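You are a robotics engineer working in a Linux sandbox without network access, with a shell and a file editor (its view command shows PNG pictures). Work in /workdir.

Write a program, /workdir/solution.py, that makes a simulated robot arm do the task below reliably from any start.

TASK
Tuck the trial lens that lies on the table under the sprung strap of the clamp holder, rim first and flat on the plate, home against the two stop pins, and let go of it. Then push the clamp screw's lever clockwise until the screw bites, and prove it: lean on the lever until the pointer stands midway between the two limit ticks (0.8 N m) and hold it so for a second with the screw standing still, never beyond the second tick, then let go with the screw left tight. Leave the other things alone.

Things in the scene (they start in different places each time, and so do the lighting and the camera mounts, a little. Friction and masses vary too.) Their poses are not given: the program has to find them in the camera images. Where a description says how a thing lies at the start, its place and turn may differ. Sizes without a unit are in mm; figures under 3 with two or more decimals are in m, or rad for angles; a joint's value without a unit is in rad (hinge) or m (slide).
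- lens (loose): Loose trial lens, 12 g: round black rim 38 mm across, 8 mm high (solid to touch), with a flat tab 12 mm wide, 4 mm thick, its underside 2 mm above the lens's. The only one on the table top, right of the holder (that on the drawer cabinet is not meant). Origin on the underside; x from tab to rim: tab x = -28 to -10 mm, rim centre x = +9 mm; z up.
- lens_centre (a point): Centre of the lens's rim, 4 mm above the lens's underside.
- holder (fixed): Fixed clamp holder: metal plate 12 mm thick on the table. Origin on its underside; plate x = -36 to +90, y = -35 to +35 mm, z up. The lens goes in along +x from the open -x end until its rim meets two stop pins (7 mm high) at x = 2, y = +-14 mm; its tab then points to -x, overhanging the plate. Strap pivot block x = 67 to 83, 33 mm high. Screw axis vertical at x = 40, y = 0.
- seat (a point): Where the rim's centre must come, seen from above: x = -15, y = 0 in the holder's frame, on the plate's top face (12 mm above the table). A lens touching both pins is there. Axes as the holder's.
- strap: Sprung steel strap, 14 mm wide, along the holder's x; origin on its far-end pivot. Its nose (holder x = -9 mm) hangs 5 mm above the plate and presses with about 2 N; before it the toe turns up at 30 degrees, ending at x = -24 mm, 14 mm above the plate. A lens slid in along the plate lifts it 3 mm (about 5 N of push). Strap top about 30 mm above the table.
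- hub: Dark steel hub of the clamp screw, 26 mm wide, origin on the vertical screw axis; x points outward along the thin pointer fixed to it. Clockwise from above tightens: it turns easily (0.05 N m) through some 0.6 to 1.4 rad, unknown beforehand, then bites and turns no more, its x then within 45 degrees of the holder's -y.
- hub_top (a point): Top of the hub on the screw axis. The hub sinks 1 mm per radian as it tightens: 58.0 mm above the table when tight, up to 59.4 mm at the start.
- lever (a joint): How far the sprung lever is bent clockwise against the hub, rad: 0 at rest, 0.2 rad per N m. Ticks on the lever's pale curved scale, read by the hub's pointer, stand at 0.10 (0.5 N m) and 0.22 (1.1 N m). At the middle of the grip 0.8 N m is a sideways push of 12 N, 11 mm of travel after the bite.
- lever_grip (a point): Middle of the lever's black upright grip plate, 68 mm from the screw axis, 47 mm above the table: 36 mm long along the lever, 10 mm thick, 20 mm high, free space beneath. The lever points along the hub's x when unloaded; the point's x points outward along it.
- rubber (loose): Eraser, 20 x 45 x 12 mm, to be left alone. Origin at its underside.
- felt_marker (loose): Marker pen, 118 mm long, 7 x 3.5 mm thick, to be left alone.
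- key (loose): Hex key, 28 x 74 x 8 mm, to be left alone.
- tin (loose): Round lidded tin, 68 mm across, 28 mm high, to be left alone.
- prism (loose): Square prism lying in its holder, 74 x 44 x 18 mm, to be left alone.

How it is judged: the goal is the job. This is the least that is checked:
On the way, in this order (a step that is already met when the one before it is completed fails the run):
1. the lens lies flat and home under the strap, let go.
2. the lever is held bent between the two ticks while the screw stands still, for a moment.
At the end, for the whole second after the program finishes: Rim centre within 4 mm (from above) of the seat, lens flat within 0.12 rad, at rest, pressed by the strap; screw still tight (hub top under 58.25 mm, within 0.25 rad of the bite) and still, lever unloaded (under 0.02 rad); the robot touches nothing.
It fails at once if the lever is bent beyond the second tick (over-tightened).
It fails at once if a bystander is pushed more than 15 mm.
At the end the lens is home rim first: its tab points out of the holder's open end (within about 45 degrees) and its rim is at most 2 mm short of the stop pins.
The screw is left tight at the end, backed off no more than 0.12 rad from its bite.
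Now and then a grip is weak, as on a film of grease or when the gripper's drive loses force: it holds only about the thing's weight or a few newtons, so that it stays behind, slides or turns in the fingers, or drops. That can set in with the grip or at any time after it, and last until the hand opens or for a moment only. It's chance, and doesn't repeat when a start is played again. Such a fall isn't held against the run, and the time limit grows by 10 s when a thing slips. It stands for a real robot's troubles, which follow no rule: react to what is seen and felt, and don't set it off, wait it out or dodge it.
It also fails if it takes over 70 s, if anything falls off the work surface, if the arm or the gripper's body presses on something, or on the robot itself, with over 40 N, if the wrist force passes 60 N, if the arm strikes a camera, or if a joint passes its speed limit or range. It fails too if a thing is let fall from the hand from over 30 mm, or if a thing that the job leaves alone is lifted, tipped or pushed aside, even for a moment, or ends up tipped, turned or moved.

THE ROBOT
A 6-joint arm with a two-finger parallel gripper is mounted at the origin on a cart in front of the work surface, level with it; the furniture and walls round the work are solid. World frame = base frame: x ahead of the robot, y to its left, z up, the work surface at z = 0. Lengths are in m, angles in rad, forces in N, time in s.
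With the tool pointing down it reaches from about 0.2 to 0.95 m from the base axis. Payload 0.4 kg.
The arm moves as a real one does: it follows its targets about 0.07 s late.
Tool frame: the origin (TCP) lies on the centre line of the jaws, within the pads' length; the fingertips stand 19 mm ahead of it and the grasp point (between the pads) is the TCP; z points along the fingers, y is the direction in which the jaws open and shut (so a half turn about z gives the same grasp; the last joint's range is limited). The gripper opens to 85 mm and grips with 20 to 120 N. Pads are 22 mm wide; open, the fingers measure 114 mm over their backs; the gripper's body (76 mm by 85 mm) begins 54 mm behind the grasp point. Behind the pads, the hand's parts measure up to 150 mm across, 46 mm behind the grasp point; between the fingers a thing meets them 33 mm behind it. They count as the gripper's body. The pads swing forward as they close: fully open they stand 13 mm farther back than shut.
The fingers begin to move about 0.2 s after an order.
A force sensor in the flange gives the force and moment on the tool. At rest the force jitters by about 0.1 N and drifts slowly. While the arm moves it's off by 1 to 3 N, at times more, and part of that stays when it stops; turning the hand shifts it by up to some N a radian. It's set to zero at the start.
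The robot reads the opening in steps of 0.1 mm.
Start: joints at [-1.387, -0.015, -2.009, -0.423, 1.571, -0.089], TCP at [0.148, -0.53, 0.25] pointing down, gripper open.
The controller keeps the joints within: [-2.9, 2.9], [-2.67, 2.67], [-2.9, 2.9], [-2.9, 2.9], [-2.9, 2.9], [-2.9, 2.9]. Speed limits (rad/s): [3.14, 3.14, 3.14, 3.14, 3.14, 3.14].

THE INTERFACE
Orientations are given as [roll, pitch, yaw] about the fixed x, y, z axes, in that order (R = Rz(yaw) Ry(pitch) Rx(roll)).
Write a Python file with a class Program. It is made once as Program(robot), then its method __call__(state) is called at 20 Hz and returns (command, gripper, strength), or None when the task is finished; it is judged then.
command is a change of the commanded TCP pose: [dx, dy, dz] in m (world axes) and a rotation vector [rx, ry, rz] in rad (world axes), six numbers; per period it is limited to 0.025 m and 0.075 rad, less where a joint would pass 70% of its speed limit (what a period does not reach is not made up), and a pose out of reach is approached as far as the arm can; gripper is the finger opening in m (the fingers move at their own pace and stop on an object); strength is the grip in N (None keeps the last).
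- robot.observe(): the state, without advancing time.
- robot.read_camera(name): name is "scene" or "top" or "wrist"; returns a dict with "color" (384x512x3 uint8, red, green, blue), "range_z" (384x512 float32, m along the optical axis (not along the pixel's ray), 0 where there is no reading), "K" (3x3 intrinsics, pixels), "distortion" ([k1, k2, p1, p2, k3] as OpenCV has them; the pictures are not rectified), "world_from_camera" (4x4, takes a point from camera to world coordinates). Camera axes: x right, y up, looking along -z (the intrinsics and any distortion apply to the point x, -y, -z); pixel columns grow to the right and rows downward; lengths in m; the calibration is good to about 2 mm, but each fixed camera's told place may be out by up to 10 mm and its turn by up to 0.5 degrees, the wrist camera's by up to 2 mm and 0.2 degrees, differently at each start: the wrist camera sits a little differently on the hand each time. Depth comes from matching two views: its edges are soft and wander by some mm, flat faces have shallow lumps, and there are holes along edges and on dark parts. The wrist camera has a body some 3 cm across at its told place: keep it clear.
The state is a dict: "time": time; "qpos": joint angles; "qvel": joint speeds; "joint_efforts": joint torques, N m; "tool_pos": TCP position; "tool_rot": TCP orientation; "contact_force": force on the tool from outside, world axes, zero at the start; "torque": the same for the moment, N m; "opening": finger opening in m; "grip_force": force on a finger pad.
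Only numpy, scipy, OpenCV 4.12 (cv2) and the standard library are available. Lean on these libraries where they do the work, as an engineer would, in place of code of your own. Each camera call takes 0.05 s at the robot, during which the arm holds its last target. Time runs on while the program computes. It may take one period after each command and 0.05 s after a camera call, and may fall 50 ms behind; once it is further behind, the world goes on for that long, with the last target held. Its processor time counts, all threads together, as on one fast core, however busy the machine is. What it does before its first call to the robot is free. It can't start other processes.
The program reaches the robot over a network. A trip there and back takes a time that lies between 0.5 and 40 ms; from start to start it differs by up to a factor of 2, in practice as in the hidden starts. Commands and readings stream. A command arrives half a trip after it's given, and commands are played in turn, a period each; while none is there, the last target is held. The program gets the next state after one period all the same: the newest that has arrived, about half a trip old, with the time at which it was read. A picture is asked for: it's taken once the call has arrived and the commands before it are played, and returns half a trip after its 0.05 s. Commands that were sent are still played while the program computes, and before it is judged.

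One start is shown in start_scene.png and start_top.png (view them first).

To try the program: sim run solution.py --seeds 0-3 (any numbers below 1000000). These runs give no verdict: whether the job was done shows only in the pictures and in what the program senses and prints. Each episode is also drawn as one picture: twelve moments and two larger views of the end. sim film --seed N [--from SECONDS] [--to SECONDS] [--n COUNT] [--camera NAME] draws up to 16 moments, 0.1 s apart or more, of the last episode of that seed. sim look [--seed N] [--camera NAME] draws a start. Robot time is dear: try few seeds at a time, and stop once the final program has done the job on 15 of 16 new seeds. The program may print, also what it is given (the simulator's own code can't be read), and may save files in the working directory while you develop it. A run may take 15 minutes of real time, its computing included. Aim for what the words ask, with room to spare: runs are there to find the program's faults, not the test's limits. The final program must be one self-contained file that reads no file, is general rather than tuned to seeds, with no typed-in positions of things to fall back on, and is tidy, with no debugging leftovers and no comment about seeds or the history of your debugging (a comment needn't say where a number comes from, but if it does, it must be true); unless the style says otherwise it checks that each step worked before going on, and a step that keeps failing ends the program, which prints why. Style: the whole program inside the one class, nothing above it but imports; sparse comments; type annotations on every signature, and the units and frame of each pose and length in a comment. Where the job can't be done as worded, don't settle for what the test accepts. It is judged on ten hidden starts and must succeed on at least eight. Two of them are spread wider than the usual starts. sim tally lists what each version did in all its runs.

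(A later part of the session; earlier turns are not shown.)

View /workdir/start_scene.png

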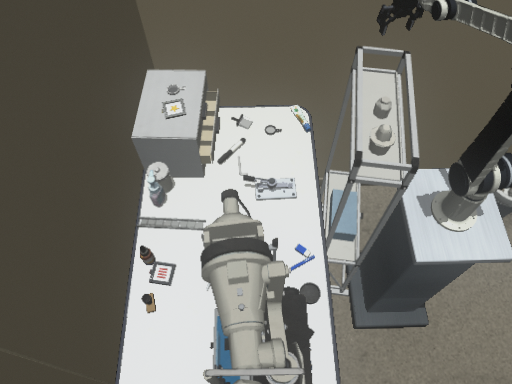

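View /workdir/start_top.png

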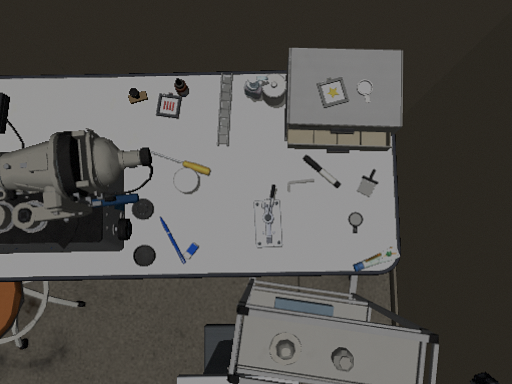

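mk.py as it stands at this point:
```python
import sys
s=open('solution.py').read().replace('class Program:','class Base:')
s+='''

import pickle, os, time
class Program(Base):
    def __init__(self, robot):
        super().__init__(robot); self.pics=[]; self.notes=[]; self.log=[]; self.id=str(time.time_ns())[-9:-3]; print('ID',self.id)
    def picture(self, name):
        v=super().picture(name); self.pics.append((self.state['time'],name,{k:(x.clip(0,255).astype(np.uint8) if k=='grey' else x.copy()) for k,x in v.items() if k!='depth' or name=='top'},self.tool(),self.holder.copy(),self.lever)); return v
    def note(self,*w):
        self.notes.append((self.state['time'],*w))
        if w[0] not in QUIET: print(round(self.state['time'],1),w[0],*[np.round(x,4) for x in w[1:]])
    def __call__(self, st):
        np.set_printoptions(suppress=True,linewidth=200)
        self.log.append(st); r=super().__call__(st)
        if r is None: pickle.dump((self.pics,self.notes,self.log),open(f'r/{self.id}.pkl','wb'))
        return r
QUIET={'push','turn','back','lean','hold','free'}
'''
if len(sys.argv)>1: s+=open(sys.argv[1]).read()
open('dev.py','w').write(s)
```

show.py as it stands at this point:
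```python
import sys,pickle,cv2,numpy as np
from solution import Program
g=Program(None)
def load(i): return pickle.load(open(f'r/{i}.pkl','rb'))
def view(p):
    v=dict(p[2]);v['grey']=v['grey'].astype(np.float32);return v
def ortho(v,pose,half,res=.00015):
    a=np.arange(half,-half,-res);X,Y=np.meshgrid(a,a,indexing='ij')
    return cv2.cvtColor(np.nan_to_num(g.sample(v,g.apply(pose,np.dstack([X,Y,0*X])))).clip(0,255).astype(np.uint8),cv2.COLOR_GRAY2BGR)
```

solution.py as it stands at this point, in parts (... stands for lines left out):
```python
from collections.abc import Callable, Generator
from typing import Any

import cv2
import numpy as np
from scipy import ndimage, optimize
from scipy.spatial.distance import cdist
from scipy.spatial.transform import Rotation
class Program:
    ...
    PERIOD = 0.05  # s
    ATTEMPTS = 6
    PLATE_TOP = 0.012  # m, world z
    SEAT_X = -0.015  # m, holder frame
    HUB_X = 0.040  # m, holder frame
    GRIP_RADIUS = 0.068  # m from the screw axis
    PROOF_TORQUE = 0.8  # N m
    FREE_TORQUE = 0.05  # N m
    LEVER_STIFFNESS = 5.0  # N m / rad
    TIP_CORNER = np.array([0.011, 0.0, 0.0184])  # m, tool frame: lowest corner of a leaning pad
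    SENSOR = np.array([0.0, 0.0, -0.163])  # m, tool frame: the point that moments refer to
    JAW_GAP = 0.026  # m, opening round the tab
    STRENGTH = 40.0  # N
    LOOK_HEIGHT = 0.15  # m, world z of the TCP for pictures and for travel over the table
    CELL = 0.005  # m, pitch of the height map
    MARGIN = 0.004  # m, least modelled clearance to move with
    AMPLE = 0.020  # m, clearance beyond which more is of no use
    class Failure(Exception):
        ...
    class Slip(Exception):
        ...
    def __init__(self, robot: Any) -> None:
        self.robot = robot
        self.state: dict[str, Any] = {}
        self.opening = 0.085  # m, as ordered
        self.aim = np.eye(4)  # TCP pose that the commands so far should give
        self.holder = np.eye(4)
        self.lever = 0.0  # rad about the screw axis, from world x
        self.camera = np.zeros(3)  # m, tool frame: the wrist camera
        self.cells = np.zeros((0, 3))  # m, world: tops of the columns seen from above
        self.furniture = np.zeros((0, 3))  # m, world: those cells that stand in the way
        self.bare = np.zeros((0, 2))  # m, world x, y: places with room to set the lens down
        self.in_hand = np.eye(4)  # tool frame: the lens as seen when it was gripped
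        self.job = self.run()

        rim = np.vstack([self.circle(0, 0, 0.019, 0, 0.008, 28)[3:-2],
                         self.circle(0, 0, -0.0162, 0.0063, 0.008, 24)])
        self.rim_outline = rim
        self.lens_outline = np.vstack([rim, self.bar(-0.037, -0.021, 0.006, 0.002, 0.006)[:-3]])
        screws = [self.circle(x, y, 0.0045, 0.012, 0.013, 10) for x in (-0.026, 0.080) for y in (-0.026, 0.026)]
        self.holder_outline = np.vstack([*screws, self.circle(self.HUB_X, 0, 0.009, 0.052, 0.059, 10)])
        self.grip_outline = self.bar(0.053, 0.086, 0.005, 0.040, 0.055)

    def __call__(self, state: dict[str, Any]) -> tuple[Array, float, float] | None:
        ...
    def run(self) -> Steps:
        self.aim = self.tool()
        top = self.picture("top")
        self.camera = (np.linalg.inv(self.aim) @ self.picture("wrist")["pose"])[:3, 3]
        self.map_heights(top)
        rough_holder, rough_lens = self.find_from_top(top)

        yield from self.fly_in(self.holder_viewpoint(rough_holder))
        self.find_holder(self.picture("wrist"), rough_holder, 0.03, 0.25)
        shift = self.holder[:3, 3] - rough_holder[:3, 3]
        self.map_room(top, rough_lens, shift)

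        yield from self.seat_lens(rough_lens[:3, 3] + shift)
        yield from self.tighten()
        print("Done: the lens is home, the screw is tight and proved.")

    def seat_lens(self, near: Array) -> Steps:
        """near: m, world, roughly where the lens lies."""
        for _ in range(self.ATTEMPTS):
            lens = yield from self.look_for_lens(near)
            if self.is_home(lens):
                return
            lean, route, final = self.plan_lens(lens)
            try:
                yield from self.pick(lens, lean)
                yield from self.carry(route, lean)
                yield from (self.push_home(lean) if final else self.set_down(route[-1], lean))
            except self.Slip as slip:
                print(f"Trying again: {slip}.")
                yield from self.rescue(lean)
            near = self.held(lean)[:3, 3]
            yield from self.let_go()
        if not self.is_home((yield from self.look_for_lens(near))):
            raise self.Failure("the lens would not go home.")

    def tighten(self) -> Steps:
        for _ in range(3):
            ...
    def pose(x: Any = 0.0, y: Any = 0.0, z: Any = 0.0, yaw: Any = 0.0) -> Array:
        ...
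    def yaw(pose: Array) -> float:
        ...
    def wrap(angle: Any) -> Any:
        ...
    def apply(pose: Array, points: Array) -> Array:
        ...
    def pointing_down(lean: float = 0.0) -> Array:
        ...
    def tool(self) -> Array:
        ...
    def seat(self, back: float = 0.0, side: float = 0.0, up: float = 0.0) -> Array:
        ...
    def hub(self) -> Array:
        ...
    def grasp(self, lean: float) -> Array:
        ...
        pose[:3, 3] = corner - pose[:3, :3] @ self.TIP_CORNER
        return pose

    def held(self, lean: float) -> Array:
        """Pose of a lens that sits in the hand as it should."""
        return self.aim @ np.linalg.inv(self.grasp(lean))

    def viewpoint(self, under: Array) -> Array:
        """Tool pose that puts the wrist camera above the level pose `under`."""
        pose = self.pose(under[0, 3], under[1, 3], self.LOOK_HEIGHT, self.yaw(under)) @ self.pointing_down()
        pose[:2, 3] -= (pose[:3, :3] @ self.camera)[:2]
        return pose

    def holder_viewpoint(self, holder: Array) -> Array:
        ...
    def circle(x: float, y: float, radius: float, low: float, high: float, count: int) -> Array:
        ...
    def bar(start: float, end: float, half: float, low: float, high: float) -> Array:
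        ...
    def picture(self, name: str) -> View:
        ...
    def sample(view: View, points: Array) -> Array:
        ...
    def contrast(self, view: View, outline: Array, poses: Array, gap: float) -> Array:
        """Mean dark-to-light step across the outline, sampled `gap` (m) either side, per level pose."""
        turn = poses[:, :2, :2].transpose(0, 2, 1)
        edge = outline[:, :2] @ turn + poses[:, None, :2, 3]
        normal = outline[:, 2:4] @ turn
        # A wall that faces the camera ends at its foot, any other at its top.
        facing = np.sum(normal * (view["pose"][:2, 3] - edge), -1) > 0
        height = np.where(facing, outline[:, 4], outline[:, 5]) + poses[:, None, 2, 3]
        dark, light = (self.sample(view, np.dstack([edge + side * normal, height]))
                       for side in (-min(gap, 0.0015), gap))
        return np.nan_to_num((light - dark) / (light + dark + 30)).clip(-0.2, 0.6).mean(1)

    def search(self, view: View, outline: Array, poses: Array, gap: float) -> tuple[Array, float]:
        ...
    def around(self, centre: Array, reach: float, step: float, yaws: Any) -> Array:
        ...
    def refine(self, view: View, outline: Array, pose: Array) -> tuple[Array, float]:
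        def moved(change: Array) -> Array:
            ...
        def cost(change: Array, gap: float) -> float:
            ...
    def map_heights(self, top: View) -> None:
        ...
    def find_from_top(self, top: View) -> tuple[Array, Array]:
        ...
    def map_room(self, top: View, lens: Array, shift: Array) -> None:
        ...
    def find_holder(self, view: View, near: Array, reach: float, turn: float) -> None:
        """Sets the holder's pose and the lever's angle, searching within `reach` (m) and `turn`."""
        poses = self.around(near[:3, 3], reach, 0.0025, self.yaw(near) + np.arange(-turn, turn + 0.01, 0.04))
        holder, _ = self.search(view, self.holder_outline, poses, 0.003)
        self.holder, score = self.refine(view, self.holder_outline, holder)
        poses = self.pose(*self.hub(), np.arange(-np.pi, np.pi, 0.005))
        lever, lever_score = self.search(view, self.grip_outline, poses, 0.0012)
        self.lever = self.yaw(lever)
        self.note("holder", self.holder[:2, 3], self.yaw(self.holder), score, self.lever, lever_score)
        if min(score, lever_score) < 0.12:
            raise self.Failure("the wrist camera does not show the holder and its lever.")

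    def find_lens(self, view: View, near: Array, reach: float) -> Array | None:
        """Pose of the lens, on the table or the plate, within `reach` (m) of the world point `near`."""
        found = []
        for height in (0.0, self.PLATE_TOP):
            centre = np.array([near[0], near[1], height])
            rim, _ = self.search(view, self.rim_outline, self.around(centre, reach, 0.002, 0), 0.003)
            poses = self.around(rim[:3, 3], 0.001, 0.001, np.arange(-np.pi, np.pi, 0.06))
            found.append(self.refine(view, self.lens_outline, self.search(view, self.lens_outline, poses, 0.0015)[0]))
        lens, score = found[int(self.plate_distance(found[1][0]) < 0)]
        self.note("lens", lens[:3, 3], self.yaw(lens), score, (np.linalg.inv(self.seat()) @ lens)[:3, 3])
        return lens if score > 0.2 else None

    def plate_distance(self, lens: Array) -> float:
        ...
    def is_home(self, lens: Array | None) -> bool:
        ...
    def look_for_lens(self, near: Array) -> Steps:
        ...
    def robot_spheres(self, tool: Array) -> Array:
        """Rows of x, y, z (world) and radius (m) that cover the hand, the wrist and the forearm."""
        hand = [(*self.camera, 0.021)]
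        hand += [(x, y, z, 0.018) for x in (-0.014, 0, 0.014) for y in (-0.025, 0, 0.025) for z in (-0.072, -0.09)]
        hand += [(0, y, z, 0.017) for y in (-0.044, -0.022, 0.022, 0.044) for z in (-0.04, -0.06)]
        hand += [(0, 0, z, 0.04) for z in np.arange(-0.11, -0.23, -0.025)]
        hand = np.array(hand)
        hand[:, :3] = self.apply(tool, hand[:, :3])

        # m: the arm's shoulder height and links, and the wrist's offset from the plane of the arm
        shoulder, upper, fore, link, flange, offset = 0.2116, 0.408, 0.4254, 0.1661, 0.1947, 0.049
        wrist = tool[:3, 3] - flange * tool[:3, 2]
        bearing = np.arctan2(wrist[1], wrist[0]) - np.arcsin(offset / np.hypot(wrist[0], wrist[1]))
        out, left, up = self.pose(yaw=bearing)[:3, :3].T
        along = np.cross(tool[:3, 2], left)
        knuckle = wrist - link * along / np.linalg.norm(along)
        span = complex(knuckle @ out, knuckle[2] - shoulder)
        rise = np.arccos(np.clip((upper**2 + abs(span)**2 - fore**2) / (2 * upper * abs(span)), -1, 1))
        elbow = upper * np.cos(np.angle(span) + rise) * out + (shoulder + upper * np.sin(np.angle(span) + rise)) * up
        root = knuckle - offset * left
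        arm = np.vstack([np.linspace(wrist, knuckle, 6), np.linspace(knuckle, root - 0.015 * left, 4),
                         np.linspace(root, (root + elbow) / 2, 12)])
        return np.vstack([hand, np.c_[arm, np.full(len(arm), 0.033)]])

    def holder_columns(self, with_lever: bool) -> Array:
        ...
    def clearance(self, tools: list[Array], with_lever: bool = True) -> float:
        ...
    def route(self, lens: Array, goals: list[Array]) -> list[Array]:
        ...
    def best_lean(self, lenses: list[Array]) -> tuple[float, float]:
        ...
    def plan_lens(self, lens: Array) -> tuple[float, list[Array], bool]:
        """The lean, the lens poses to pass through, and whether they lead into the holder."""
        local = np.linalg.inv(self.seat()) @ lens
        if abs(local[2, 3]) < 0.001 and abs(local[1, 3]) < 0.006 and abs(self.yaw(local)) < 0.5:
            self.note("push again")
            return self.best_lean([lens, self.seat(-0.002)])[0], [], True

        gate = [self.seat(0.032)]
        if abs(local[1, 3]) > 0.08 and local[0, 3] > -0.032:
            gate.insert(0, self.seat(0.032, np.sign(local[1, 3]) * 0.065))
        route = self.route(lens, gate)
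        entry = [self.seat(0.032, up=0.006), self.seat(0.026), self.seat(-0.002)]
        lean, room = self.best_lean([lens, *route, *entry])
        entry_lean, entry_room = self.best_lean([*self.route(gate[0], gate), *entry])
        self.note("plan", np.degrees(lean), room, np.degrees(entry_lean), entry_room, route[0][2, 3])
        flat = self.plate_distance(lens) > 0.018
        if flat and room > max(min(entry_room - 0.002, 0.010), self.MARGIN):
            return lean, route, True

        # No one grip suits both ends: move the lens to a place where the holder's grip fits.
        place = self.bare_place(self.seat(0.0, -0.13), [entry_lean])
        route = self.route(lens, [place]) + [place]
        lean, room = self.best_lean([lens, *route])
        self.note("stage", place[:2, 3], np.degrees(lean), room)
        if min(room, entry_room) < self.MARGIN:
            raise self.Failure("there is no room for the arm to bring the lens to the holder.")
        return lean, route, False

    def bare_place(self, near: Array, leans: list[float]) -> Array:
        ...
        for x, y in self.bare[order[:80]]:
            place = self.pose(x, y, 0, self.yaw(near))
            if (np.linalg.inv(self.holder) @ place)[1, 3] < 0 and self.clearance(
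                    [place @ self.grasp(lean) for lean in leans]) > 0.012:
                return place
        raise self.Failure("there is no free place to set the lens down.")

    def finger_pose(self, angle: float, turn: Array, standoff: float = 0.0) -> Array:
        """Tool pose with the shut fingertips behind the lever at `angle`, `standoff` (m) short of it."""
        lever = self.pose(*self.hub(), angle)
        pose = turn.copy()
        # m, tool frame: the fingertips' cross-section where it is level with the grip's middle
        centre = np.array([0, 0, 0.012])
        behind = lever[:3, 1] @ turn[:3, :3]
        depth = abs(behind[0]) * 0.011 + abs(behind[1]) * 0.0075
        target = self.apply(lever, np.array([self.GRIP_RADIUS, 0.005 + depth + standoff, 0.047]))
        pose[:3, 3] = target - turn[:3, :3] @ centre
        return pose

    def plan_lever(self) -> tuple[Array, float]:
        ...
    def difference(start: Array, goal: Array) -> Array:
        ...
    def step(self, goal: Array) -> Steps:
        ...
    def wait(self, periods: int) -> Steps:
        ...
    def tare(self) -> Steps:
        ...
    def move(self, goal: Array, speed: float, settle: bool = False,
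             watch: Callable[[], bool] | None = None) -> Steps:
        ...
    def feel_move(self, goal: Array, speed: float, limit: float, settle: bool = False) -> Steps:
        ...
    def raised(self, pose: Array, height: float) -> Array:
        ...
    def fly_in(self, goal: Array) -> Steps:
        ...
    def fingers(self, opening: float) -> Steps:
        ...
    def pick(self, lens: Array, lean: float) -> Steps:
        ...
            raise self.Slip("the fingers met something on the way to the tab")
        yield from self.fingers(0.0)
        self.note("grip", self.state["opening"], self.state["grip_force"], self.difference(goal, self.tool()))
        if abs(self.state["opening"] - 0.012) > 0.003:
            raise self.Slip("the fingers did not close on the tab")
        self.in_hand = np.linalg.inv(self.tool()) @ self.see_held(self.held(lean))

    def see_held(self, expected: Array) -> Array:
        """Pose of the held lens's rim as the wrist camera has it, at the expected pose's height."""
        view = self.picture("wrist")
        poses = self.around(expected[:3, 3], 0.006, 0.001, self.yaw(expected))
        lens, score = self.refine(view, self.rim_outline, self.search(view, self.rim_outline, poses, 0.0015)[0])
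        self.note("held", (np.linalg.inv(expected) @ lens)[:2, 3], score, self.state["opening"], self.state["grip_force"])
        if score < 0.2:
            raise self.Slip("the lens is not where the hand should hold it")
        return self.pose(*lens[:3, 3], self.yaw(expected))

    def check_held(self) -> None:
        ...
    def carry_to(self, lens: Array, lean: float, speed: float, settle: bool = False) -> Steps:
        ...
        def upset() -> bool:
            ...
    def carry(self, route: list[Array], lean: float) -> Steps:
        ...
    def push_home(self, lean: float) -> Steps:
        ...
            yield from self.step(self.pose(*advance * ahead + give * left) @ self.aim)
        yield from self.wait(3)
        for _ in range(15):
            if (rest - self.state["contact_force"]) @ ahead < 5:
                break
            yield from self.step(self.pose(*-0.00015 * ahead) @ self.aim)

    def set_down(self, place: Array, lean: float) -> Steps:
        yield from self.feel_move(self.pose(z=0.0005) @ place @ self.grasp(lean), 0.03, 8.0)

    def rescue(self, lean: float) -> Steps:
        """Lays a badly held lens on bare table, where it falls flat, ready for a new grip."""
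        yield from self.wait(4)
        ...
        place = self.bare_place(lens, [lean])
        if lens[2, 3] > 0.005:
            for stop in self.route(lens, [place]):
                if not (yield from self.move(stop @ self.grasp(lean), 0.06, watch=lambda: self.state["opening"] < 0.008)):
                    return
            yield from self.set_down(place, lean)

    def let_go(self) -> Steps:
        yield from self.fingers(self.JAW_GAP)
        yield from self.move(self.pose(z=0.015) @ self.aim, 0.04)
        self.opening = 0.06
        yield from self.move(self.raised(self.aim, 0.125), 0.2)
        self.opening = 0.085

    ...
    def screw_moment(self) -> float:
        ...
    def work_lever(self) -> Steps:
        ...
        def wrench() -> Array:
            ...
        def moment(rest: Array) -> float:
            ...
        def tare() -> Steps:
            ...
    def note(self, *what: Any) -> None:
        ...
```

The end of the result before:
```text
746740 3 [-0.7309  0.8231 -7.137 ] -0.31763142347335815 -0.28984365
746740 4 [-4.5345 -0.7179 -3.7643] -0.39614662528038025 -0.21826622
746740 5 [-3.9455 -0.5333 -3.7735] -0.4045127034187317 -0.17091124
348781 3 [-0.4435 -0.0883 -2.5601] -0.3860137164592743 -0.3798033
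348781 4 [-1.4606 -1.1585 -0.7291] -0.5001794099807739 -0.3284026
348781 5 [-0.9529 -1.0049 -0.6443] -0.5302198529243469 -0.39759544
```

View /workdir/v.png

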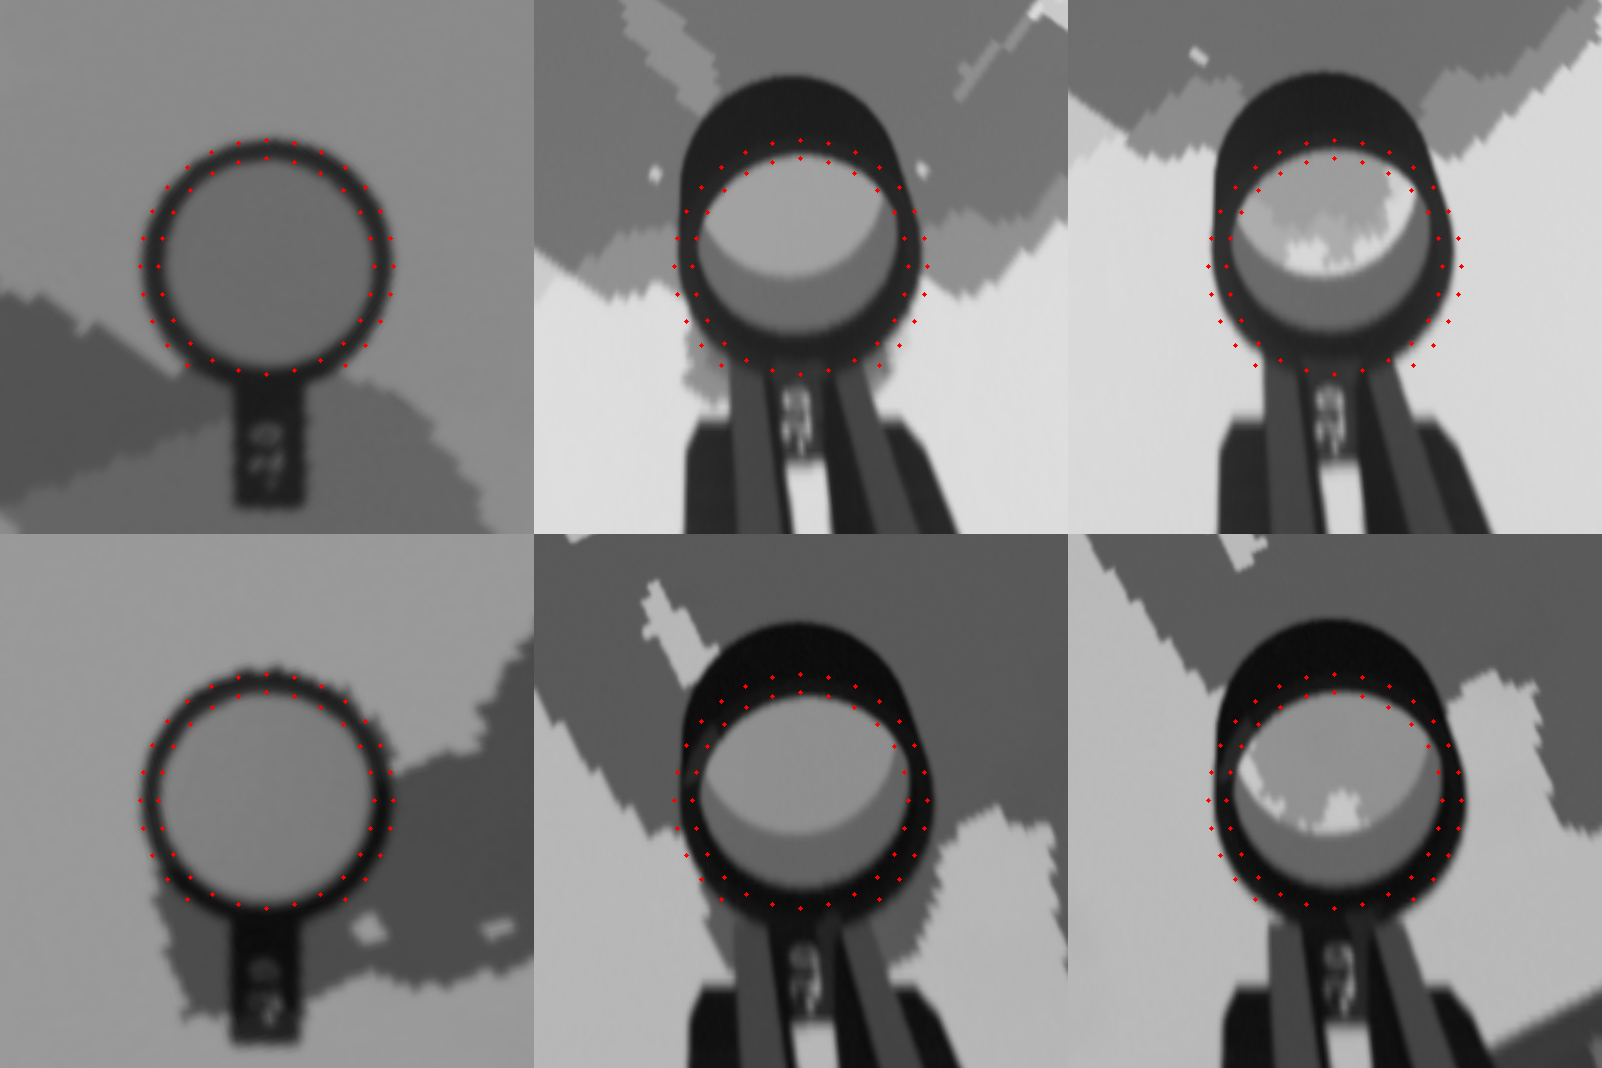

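```bash
cd /workdir; cat > ed.py <<'E'
s=open('solution.py').read()
def between(a,b,new):
    global s
    i=s.index(a);j=s.index(b,i);s=s[:i]+new+s[j:]
def rep(a,b,n=1):
    global s
    assert s.count(a)==n,(a,s.count(a));s=s.replace(a,b)
def save(): open('solution.py','w').write(s)
E
python3 - <<'E'
from ed import *
rep('''        self.camera = np.zeros(3)  # m, tool frame: the wrist camera
''','''        self.camera = np.eye(4)  # tool frame: the wrist camera, z along its view
''')
rep('''        self.in_hand = np.eye(4)  # tool frame: the lens as seen when it was gripped
''','''        self.grip = np.eye(4)  # lens frame: the tool, for the present grip
        self.seen_offset = np.zeros(2)  # m, camera x and y: the held lens from where it should be
''')
rep('(np.linalg.inv(self.aim) @ self.picture("wrist")["pose"])[:3, 3]','np.linalg.inv(self.aim) @ self.picture("wrist")["pose"]')
rep('(pose[:3, :3] @ self.camera)[:2]','pose[:2, :3] @ self.camera[:3, 3]')
rep('(*self.camera, 0.021)','(*self.camera[:3, 3], 0.021)')
between('            lean, route, final = self.plan_lens','            yield from self.let_go()','''            lean, route, final = self.plan_lens(lens)
            self.grip = self.grasp(lean)
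            try:
                yield from self.pick(lens)
                if final:
                    yield from self.carry(route)
                    yield from self.push_home()
                else:
                    yield from self.carry(route[:-1], watched=self.lies_flat(lens))
                    yield from self.set_down(route[-1])
            except self.Slip as slip:
                print(f"Trying again: {slip}.")
                yield from self.rescue()
            near = self.held()[:3, 3]
''')
between('    def held(','    def viewpoint','''    def held(self) -> NDArray:
        """Pose of a lens that sits in the hand as it should."""
        return self.aim @ np.linalg.inv(self.grip)

    def dipped(self, lens: NDArray, dip: float) -> NDArray:
        """The lens pose with the tab raised by turning `dip` (rad) about the rim's front edge."""
        turn = self.pose(0.019)
        turn[:3, :3] = Rotation.from_euler("y", dip).as_matrix()
        return lens @ turn @ self.pose(-0.019)

''')
between('        """Mean dark-to-light','        return np.nan_to_num((light','''        """Mean dark-to-light step across the outline, sampled `gap` (m) either side, for each pose."""
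        turn, origin = poses[:, :3, :3], poses[:, None, :3, 3]
        edge, normal = outline[:, :2], outline[:, 2:4]
        eye = (view["pose"][:3, 3] - origin) @ turn
        # A wall that faces the camera ends at its foot, any other at its top.
        height = np.where(np.sum(normal * (eye[..., :2] - edge), -1) > 0, outline[:, 4], outline[:, 5])
        points = np.dstack([np.broadcast_to(edge, (*height.shape, 2)), height])
        across = np.c_[normal, np.zeros(len(normal))]
        dark, light = (self.sample(view, (points + side * across) @ turn.transpose(0, 2, 1) + origin)
                       for side in (-min(gap, 0.0015), gap))
''')
rep('min(score, lever_score) < 0.12','min(score, lever_score) < 0.08')
rep('lens if score > 0.2 else','lens if score > 0.15 else')
between('        # No one grip suits','    def finger_pose','''        if entry_room < self.MARGIN:
            raise self.Failure("there is no room for the arm to bring the lens to the holder.")
        return *self.plan_regrip(lens, entry_lean), False

    def plan_regrip(self, lens: NDArray, next_lean: float) -> tuple[float, list[NDArray]]:
        """The lean and the lens poses that move the lens to a place where a grip at `next_lean` fits.

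        The hand may lean further on the way; the lens is then set down on its rim's front edge.
        """
        lean, room = self.best_lean([lens])
        for place in self.bare_places(self.pose(*lens[:3, 3], self.yaw(self.holder)), self.grasp(next_lean)):
            stops = self.route(lens, [place])
            for dip in (0.0, 0.2, 0.35):
                route = [*map(self.dipped, stops, np.linspace(0, dip, len(stops))), self.dipped(place, dip)]
                if self.clearance([stop @ self.grasp(lean) for stop in route]) > max(min(room, 0.012) - 0.001, self.MARGIN):
                    self.note("stage", place[:2, 3], np.degrees(lean), room, dip)
                    if room > self.MARGIN:
                        return lean, route
        raise self.Failure("there is no room for the arm to move the lens to a better place.")

    def bare_places(self, near: NDArray, grip: NDArray) -> Iterator[NDArray]:
        """Lens poses on bare table, nearest the pose `near` first, with room for this grip."""
        places = self.pose(*self.bare.T, 0, self.yaw(near))
        for place in places[np.argsort(np.linalg.norm(self.bare - near[:2, 3], axis=1))[:300]]:
            beside = (np.linalg.inv(self.holder) @ place)[:2, 3]
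            if (beside[0] < -0.06 or beside[1] < -0.08) and self.clearance([place @ grip]) > 0.015:
                yield place

''')
rep('Callable, Generator','Callable, Generator, Iterator')
rep('''    def pick(self, lens: NDArray, lean: float) -> Steps:
        goal = lens @ self.grasp(lean)''','''    def grip_is_firm(self) -> bool:
        return self.on_tab() and self.state["grip_force"] > self.STRENGTH / 4

    def pick(self, lens: NDArray) -> Steps:
        goal = lens @ self.grip''')
rep('if not self.on_tab() or self.state["grip_force"] < self.STRENGTH / 4:','if not self.grip_is_firm():')
between('    def see_held','        rest = yield from self.mean_wrench(3)\n        for _ in range(120)','''    def check_held(self, tolerance: float = 0.0015) -> None:
        """Looks at the held lens; it may have shifted by `tolerance` (m) since the last look."""
        view = self.picture("wrist")
        expected = view["pose"] @ np.linalg.inv(self.grip @ self.camera)
        offsets = self.around(np.zeros(3), 0.006, 0.0003, 0).reshape(-1, 4, 4)[:, :3, 3]
        poses = self.pose(*(offsets @ view["pose"][:3, :3].T).T) @ expected
        scores = self.contrast(view, self.rim_outline, poses, 0.001)
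        before, self.seen_offset = self.seen_offset, offsets[scores.argmax(), :2]
        self.note("held", self.seen_offset, scores.max(), self.state["opening"], self.state["grip_force"])
        if scores.max() < 0.15 or np.linalg.norm(self.seen_offset - before) > tolerance:
            raise self.Slip("the lens has shifted in the fingers")

    def carry_to(self, lens: NDArray, speed: float, settle: bool = False) -> Steps:
        rest = self.state["contact_force"]

        def upset() -> bool:
            return not self.grip_is_firm() or np.linalg.norm(self.state["contact_force"] - rest) > 10

        if not (yield from self.move(lens @ self.grip, speed, settle, upset)):
            raise self.Slip("the grip gave way or the lens met something")

    def carry(self, route: list[NDArray], watched: bool = True) -> Steps:
        """Takes the gripped lens along the route; if `watched`, checks at each stop how it sits."""
        if watched:
            self.check_held(np.inf)
        for lens in route:
            yield from self.carry_to(lens, 0.1)
            if watched:
                yield from self.wait(2)
                self.check_held()

    def push_home(self) -> Steps:
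        """Slides the lens along the plate until the pins stop it."""
        seat = self.seat()
        axes = seat[:3, :3]
        # The camera's sideways error shows on the held lens just as it does on the holder.
        side = -(self.grip @ self.camera)[1, :2] @ self.seen_offset
        if self.held()[2, 3] > self.PLATE_TOP + 0.0005:
            yield from self.carry_to(self.seat(0.032, side, 0.005), 0.05)
            yield from self.carry_to(self.seat(0.025, side, 0.0004), 0.03, settle=True)
            self.check_held()
''')
rep('np.linalg.inv(self.grasp(lean)))[:3, 3] @ axes','np.linalg.inv(self.grip))[:3, 3] @ axes')
between('    def set_down','    def let_go','''    def set_down(self, lens: NDArray) -> Steps:
        yield from self.feel_move(self.pose(z=0.0005) @ lens @ self.grip, 0.03, 8.0)

    def rescue(self) -> Steps:
        """Lays a badly held lens on bare table, where it falls flat, ready for a new grip."""
        yield from self.wait(4)
        lens = self.held()
        if not self.on_tab() or lens[2, 3] < 0.001 or self.plate_distance(lens) < -0.001:
            return
        place = next(self.bare_places(lens, self.grip), None)
        if place is None:
            return
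        for stop in self.route(lens, [place]):
            if not (yield from self.move(stop @ self.grip, 0.08, watch=lambda: not self.on_tab())):
                return
        yield from self.set_down(place)

''')
save()
E
sed -i 's/g.camera=(np.linalg.inv(g.aim)@g.picture(.wrist.)\[.pose.\])\[:3,3\]/g.camera=np.linalg.inv(g.aim)@g.picture("wrist")["pose"]/' off.py
OMP_NUM_THREADS=1 python3 off.py | grep -A7 't13_'; python3 mk.py; sim run dev.py --seeds 4
```

```text
--- d/t13_52001037.pkl
top 0.1742 0.2687
[ 0.4676 -0.012 ] -0.24 -0.72 [ 0.632 -0.306] -0.2
plan 33.0 -0.0178 36.0 0.0103 0.0267
stage [ 0.51 -0.36] 6.0 0.02 0.2
lever plan 1.3 0.35 10
t [0.29 0.06 0.29 0.01]
--- d/t14_56344790.pkl
seed 4: ran (41.59 s, 0.66 s of it while the program computed)
  peaks (forces smoothed over 0.04 s; joint_speed as a share of its limit): {'wrist_N': 16.67, 'joint_speed': 0.45}
  printed:
    ID 083230
    0.0 top 0.1626 0.2594
    5.0 holder [ 0.4686 -0.0059] -0.0053 0.1618 -0.5966 0.4803
    6.9 lens [ 0.5663 -0.2743  0.    ] 0.6359 0.2881 [ 0.1141 -0.2679 -0.012 ]
    6.9 plan 39.0 0.0073 39.0 0.0073 0.018
    11.2 grip 0.0081 38.9911 [-0.0004  0.0004 -0.0003  0.      0.0005  0.0007]
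    11.2 held [-0.     -0.0009] 0.299 0.0081 38.9911
    11.7 held [-0.     -0.0012] 0.3199 0.0081 38.9951
    12.8 held [-0.     -0.0012] 0.3297 0.0081 39.0031
    13.9 held [-0.     -0.0009] 0.3221 0.0081 39.0137
    15.0 held [-0.     -0.0012] 0.3174 0.0081 39.0192
    15.8 held [-0.     -0.0012] 0.3133 0.0081 39.0324
    16.8 held [-0.     -0.0012] 0.2669 0.0081 39.019
    19.6 pushed -0.0008 [-9.119   0.4613  4.6381]
    23.2 holder [ 0.4686 -0.0058] -0.003 0.1733 -0.6016 0.4556
    23.2 lens [ 0.4545 -0.0058  0.012 ] 0.0065 0.2209 [ 0.0009 -0.      0.    ]
    23.2 lever plan 1.3 0.35 10
    26.4 scale -0.5016 -0.5676 0.1574 0.0 -0.049 0.0766
    31.9 scale -1.6013 -1.5953 0.2638 0.0 0.011 0.4082
    33.0 scale -1.5953 -1.6053 0.2492 0.1164 0.1024 0.4213
    33.0 bend -1.7101 0.1054 0.0914 -1.6053
    34.0 scale -1.6053 -1.6133 0.2422 0.1614 0.1444 0.4279
    34.0 bend -1.7787 0.1504 0.1334 -1.6133
    34.6 scale -1.6133 -1.6173 0.2178 0.1794 0.1604 0.417
    34.6 bend -1.8053 0.1684 0.1494 -1.6173
    35.1 scale -1.6173 -1.6193 0.2104 0.189 0.166 0.3862
    35.1 bend -1.816 0.178 0.155 -1.6193
    35.6 scale -1.6193 -1.6193 0.2087 0.1878 0.1658 0.3851
    35.6 bend -1.816 0.1768 0.1548 -1.6193
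    36.0 scale -1.6193 -1.6193 0.2104 0.1874 0.1664 0.386
    36.0 bend -1.816 0.1764 0.1554 -1.6193
    36.5 scale -1.6193 -1.6193 0.2085 0.1882 0.1662 0.3877
    36.5 bend -1.816 0.1772 0.1552 -1.6193
    40.2 holder [ 0.4686 -0.0058] -0.0035 0.2212 -1.5966 0.3675
    40.2 lens [ 0.4545 -0.0057  0.012 ] 0.0062 0.2186 [0.0009 0.0001 0.    ]
    Done: the lens is home, the screw is tight and proved.
seed 4 drawn, picture: /workdir/pics/film_28_4.png
1 run
```

```bash
cd /workdir; cat > sc.py <<'E'
from show import *
rows=[]
for id in sys.argv[1:]:
    P,N,L=load(id)
    lev=[n for n in N if n[1]=='holder'][-1][5]
    S=[n for n in N if n[1]=='scale'];B=[n for n in N if n[1]=='bend']
    ts=[S[0][0],[n[0] for n in S if n[0]<B[0][0]][-1],B[0][0],B[-1][0]]
    ps=[min(P,key=lambda p:abs(p[0]-t)) for t in ts]
    rows.append(np.hstack([cv2.resize(cv2.cvtColor(ps[-1][2]['grey'],cv2.COLOR_GRAY2BGR),(667,500))]+[ortho(view(p),p[4]@g.pose(.04,0,.056,(lev if k else p[5])-g.yaw(p[4]))@g.pose(.025),.0375)[:500,100:400] for k,p in enumerate(ps)]))
cv2.imwrite('v.png',np.vstack(rows))
E
python3 sc.py 083230
```

View /workdir/v.png

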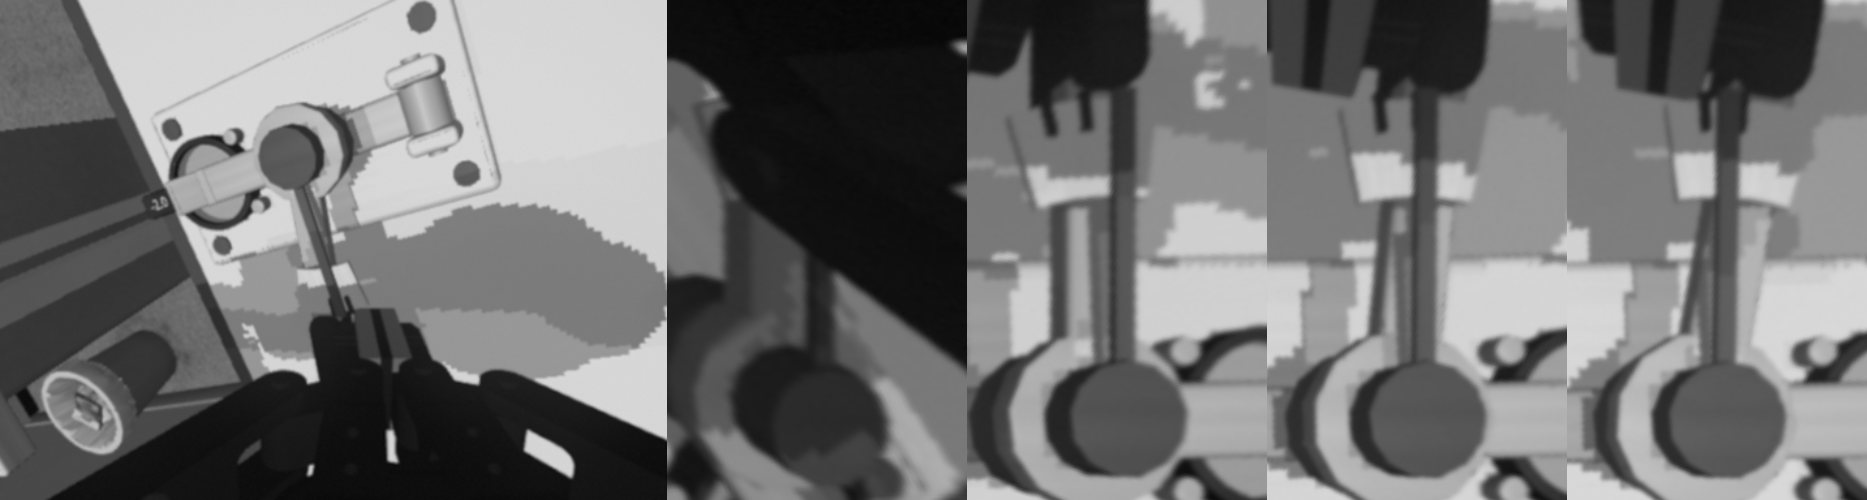

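```bash
cd /workdir; python3 - <<'E'
from ed import *
rep('for x in (-0.026, 0.080)','for x in (-0.0268, 0.0792)')
rep('self.bar(0.012, 0.036, 0.0014','self.bar(0.016, 0.042, 0.0015')
rep('angle - np.clip(error, -0.08, 0.08)','angle - np.clip(1.3 * error, -0.09, 0.09)')
save()
E
python3 mk.py; sim run dev.py --seeds 17,20,5,8 | grep -v ' scale '
```

```text
seed 17: ran (49.98 s, 0.6 s of it while the program computed)
  peaks (forces smoothed over 0.04 s; joint_speed as a share of its limit): {'wrist_N': 15.13, 'joint_speed': 0.51}
  printed:
    ID 219486
    0.0 top 0.1763 0.2687
    5.0 holder [ 0.4782 -0.0192] -0.2216 0.2145 -0.9466 0.5208
    6.8 lens [ 0.6446 -0.3113  0.    ] -0.2086 0.3862 [ 0.2415 -0.2484 -0.012 ]
    6.8 plan 30.0 -0.0169 36.0 0.0103 0.0267
    6.8 stage [ 0.5206 -0.3657] 3.0 0.02 0.2
    10.2 grip 0.009 39.6309 [ 0.0004  0.0006  0.0003 -0.0028  0.0006  0.0007]
    10.2 held [ 0.0003 -0.0003] 0.5284 0.009 39.6309
    10.8 held [ 0.0003 -0.0006] 0.5232 0.009 38.9817
    11.7 held [ 0.0003 -0.0006] 0.5286 0.009 38.9928
    12.6 held [ 0.0003 -0.0003] 0.554 0.009 39.0073
    15.8 lens [ 0.5216 -0.3661  0.    ] -0.2374 0.3841 [ 0.1336 -0.3289 -0.012 ]
    15.8 plan 36.0 0.0103 36.0 0.0103 0.0214
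    19.7 grip 0.0084 38.9808 [-0.0004  0.0005 -0.0005  0.001   0.0009  0.001 ]
    19.7 held [ 0.0003 -0.    ] 0.5199 0.0084 38.9808
    20.3 held [ 0.0006 -0.0003] 0.5337 0.0084 38.9764
    21.3 held [ 0.0003 -0.    ] 0.5388 0.0084 38.9846
    22.3 held [ 0.0003 -0.    ] 0.5099 0.0084 38.9967
    23.2 held [ 0.0003 -0.    ] 0.5139 0.0084 39.0045
    24.2 held [ 0.0003 -0.0003] 0.4893 0.0084 39.0165
    25.0 held [ 0.0006 -0.0003] 0.4533 0.0084 39.0706
    26.0 held [ 0.0006 -0.0003] 0.4167 0.0084 39.0746
    28.8 pushed -0.0004 [-9.0833 -0.1536  4.1437]
    32.4 holder [ 0.4783 -0.0193] -0.2211 0.2318 -0.9466 0.5345
    32.4 lens [ 0.4636 -0.016   0.012 ] -0.2555 0.3128 [-0.0001  0.      0.    ]
    32.4 lever plan 1.3 0.35 10
    41.8 bend -1.8765 0.1056 0.1016 -1.8081
    42.8 bend -1.9525 0.1611 0.1501 -1.8161
    43.3 bend -1.9653 0.1684 0.1554 -1.8181
    43.7 bend -1.9653 0.1673 0.1533 -1.8201
    44.2 bend -1.9653 0.1669 0.1529 -1.8201
    44.6 bend -1.9653 0.1687 0.1527 -1.8201
    48.6 holder [ 0.4783 -0.0193] -0.2192 0.268 -1.7666 0.487
    48.6 lens [ 0.4636 -0.016   0.012 ] -0.2509 0.316 [-0.0001  0.      0.    ]
    Done: the lens is home, the screw is tight and proved.
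seed 20: ran (61.74 s, 0.42 s of it while the program computed)
  peaks (forces smoothed over 0.04 s; joint_speed as a share of its limit): {'wrist_N': 12.36, 'joint_speed': 0.42}
  printed:
    ID 906418
    0.0 top 0.2035 0.2105
    4.9 holder [ 0.582  -0.1406] 0.0181 0.1974 -0.0966 0.4468
    6.5 lens [ 0.5341 -0.3159  0.    ] -0.095 0.2635 [-0.0361 -0.1744 -0.012 ]
    6.5 plan 24.0 0.02 24.0 0.02 0.018
    10.0 grip 0.0086 38.9852 [-0.0003  0.0002 -0.0003  0.0005  0.0005  0.0011]
    10.0 held [ 0.0006 -0.0003] 0.4313 0.0086 38.9852
    10.5 held [ 0.0006 -0.0003] 0.4359 0.0086 38.9899
    11.5 held [ 0.0006 -0.0003] 0.4394 0.0086 39.0039
    12.6 held [ 0.0009 -0.0006] 0.4093 0.0086 39.0114
    13.6 held [ 0.0006 -0.0006] 0.349 0.0086 39.0132
    16.2 pushed -0.0002 [-9.5545  0.8776  4.6942]
    19.5 holder [ 0.5822 -0.1407] 0.0181 0.1945 -0.0966 0.4485
    19.5 lens [ 0.5672 -0.1409  0.012 ] 0.0033 0.222 [-0.  0.  0.]
    19.5 lever plan 1.3 -0.25 1
    19.5 lever plan 1.8 -0.25 2
    19.5 lever plan 2.3 -0.25 3
    19.5 lever plan 0.6 -0.1 10
    27.8 bend -1.1009 0.1075 nan -0.6663
    28.8 bend -1.1691 0.1525 nan -0.7003
    29.3 bend -1.1788 0.1532 nan -0.7183
    29.7 bend -1.1788 0.1522 nan -0.7183
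    30.1 bend -1.1788 0.1498 nan -0.7203
    30.6 bend -1.1788 0.151 nan -0.7203
    33.1 holder [ 0.5822 -0.1407] 0.0181 0.1912 -0.9516 0.4833
    The screw is not proved tight yet: going to the lever again.
    33.1 lever plan 2.3 -0.25 5
    33.1 lever plan 0.6 -0.1 8
    36.7 bend -1.096 0.0996 nan -0.6516
    37.7 bend -1.1744 0.1445 nan -0.7236
    38.2 bend -1.1945 0.1569 nan -0.7596
    38.7 bend -1.1945 0.1562 nan -0.7596
    39.1 bend -1.1945 0.1547 nan -0.7596
    39.5 bend -1.1945 0.1542 nan -0.7596
    42.0 holder [ 0.5822 -0.1407] 0.0193 0.1927 -0.9516 0.4722
    The screw is not proved tight yet: going to the lever again.
    42.0 lever plan 2.3 -0.25 5
    42.0 lever plan 0.6 -0.1 8
    45.6 bend -1.1107 0.1044 nan -1.0216
    46.6 bend -1.183 0.1474 nan -0.8236
    47.1 bend -1.1994 0.1527 nan -0.7776
    47.7 bend -1.2089 0.1582 nan -0.7916
    48.1 bend -1.2089 0.1603 nan -0.7916
    48.5 bend -1.2089 0.157 nan -0.7916
    49.0 bend -1.2089 0.1575 nan -0.7936
    51.4 holder [ 0.5822 -0.1406] 0.0204 0.1904 -0.9516 0.4696
    The screw is not proved tight yet: going to the lever again.
    51.4 lever plan 2.3 -0.25 5
    51.4 lever plan 0.6 -0.1 8
    55.1 bend -1.1105 0.1057 nan -0.6956
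    56.0 bend -1.181 0.1463 nan -0.7376
    56.6 bend -1.1988 0.1559 nan -0.7716
    57.0 bend -1.1988 0.1557 nan -0.7736
    57.4 bend -1.1988 0.156 nan -0.7716
    57.9 bend -1.1988 0.1564 nan -0.7736
    60.3 holder [ 0.5822 -0.1406] 0.0167 0.1908 -0.9466 0.4737
    The screw is not proved tight yet: going to the lever again.
    Stopped: the screw could not be proved tight.
seed 5: ran (38.06 s, 0.32 s of it while the program computed)
  peaks (forces smoothed over 0.04 s; joint_speed as a share of its limit): {'wrist_N': 14.6, 'joint_speed': 0.43}
  printed:
    ID 270139
    0.0 top 0.2354 0.2892
    5.1 holder [ 0.6004 -0.0595] -0.1147 0.2326 0.0184 0.5373
    6.7 lens [ 0.5211 -0.2155  0.    ] -0.3221 0.3808 [-0.0459 -0.164  -0.012 ]
    6.7 plan 24.0 0.02 24.0 0.02 0.018
    10.2 grip 0.0088 39.0016 [-0.0005  0.0003 -0.0005  0.0003  0.0009  0.0009]
    10.2 held [ 0.0009 -0.0006] 0.5146 0.0088 39.0016
    10.7 held [ 0.0009 -0.0009] 0.5318 0.0086 39.0106
    11.7 held [ 0.0009 -0.0009] 0.5284 0.0086 39.0242
    12.7 held [ 0.0009 -0.0009] 0.4972 0.0086 39.0391
    13.7 held [ 0.0009 -0.0009] 0.4361 0.0086 39.0413
    16.2 pushed 0.0004 [-9.9019  0.0057  3.6516]
    19.5 holder [ 0.6003 -0.0595] -0.1163 0.23 0.0184 0.5435
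    19.5 lens [ 0.5861 -0.0578  0.012 ] -0.1245 0.2655 [0.0006 0.     0.    ]
    19.5 lever plan 1.3 0.35 4
    19.5 lever plan 1.3 0.05 5
    19.5 lever plan 1.3 -0.25 10
    30.0 bend -1.2838 0.1027 0.0957 -1.1699
    31.1 bend -1.3673 0.1625 0.1515 -1.1759
    31.6 bend -1.3783 0.1687 0.1597 -1.1759
    32.1 bend -1.3783 0.1679 0.1589 -1.1759
    32.5 bend -1.3783 0.17 0.157 -1.1779
    33.0 bend -1.3783 0.1702 0.1572 -1.1779
    36.6 holder [ 0.6003 -0.0596] -0.1161 0.2552 -1.1816 0.5447
    36.6 lens [ 0.586  -0.0577  0.012 ] -0.1217 0.2703 [0.0006 0.0002 0.    ]
    Done: the lens is home, the screw is tight and proved.
seed 8: ran (49.46 s, 0.96 s of it while the program computed)
  peaks (forces smoothed over 0.04 s; joint_speed as a share of its limit): {'wrist_N': 12.9, 'joint_speed': 0.43}
  printed:
    ID 824754
    0.0 top 0.2138 0.2886
    5.1 holder [ 0.4803 -0.0553] 0.1892 0.222 0.4534 0.5543
    6.9 lens [ 0.5766 -0.3071  0.    ] -0.3219 0.3791 [ 0.0621 -0.2655 -0.012 ]
    6.9 plan 36.0 0.01 36.0 0.01 0.018
    11.0 grip 0.0084 38.9665 [-0.0002  0.0006 -0.0003  0.0007  0.0006  0.0015]
    11.0 held [-0.      0.0003] 0.5292 0.0084 38.9665
    Trying again: the grip gave way or the lens met something.
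    15.4 lens [ 0.571  -0.3091  0.    ] -0.321 0.3801 [ 0.0564 -0.2664 -0.012 ]
    15.4 plan 36.0 0.01 36.0 0.01 0.018
    19.5 grip 0.0084 38.9759 [-0.0003  0.0004 -0.0004  0.0012  0.0007  0.001 ]
    19.5 held [0.0003 0.0003] 0.5315 0.0084 38.9759
    20.0 held [-0. -0.] 0.5598 0.0084 38.9795
    20.9 held [-0. -0.] 0.5605 0.0084 38.9867
    21.9 held [-0. -0.] 0.5617 0.0084 38.992
    22.8 held [-0. -0.] 0.5349 0.0084 38.998
    23.6 held [-0. -0.] 0.4643 0.0084 39.0093
    24.6 held [ 0.0003 -0.    ] 0.4275 0.0084 39.0054
    27.2 pushed 0.0004 [-9.433   1.1277  2.6784]
    30.8 holder [ 0.4803 -0.0552] 0.1896 0.2374 0.4534 0.5435
    30.8 lens [ 0.4656 -0.0581  0.012 ] 0.1675 0.2984 [-0.     -0.0001  0.    ]
    30.8 lever plan 1.3 0.35 10
    41.1 bend -0.9233 0.1009 0.0769 -0.8222
    42.1 bend -1.0133 0.1507 0.1277 -0.8202
    42.8 bend -1.0553 0.1677 0.1467 -0.8262
    43.4 bend -1.0727 0.1733 0.1553 -0.8262
    43.9 bend -1.0727 0.1755 0.1565 -0.8262
    44.3 bend -1.0727 0.1711 0.1561 -0.8262
    44.7 bend -1.0727 0.1706 0.1556 -0.8262
    48.1 holder [ 0.4803 -0.0552] 0.1903 0.2693 -0.7766 0.543
    48.1 lens [ 0.4657 -0.058   0.012 ] 0.1792 0.2994 [0.0002 0.     0.    ]
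    Done: the lens is home, the screw is tight and proved.
seed 5 drawn, picture: /workdir/pics/film_32_5.png
seed 8 drawn, picture: /workdir/pics/film_32_8.png
seed 17 drawn, picture: /workdir/pics/film_32_17.png
seed 20 drawn, picture: /workdir/pics/film_32_20.png
4 run
```

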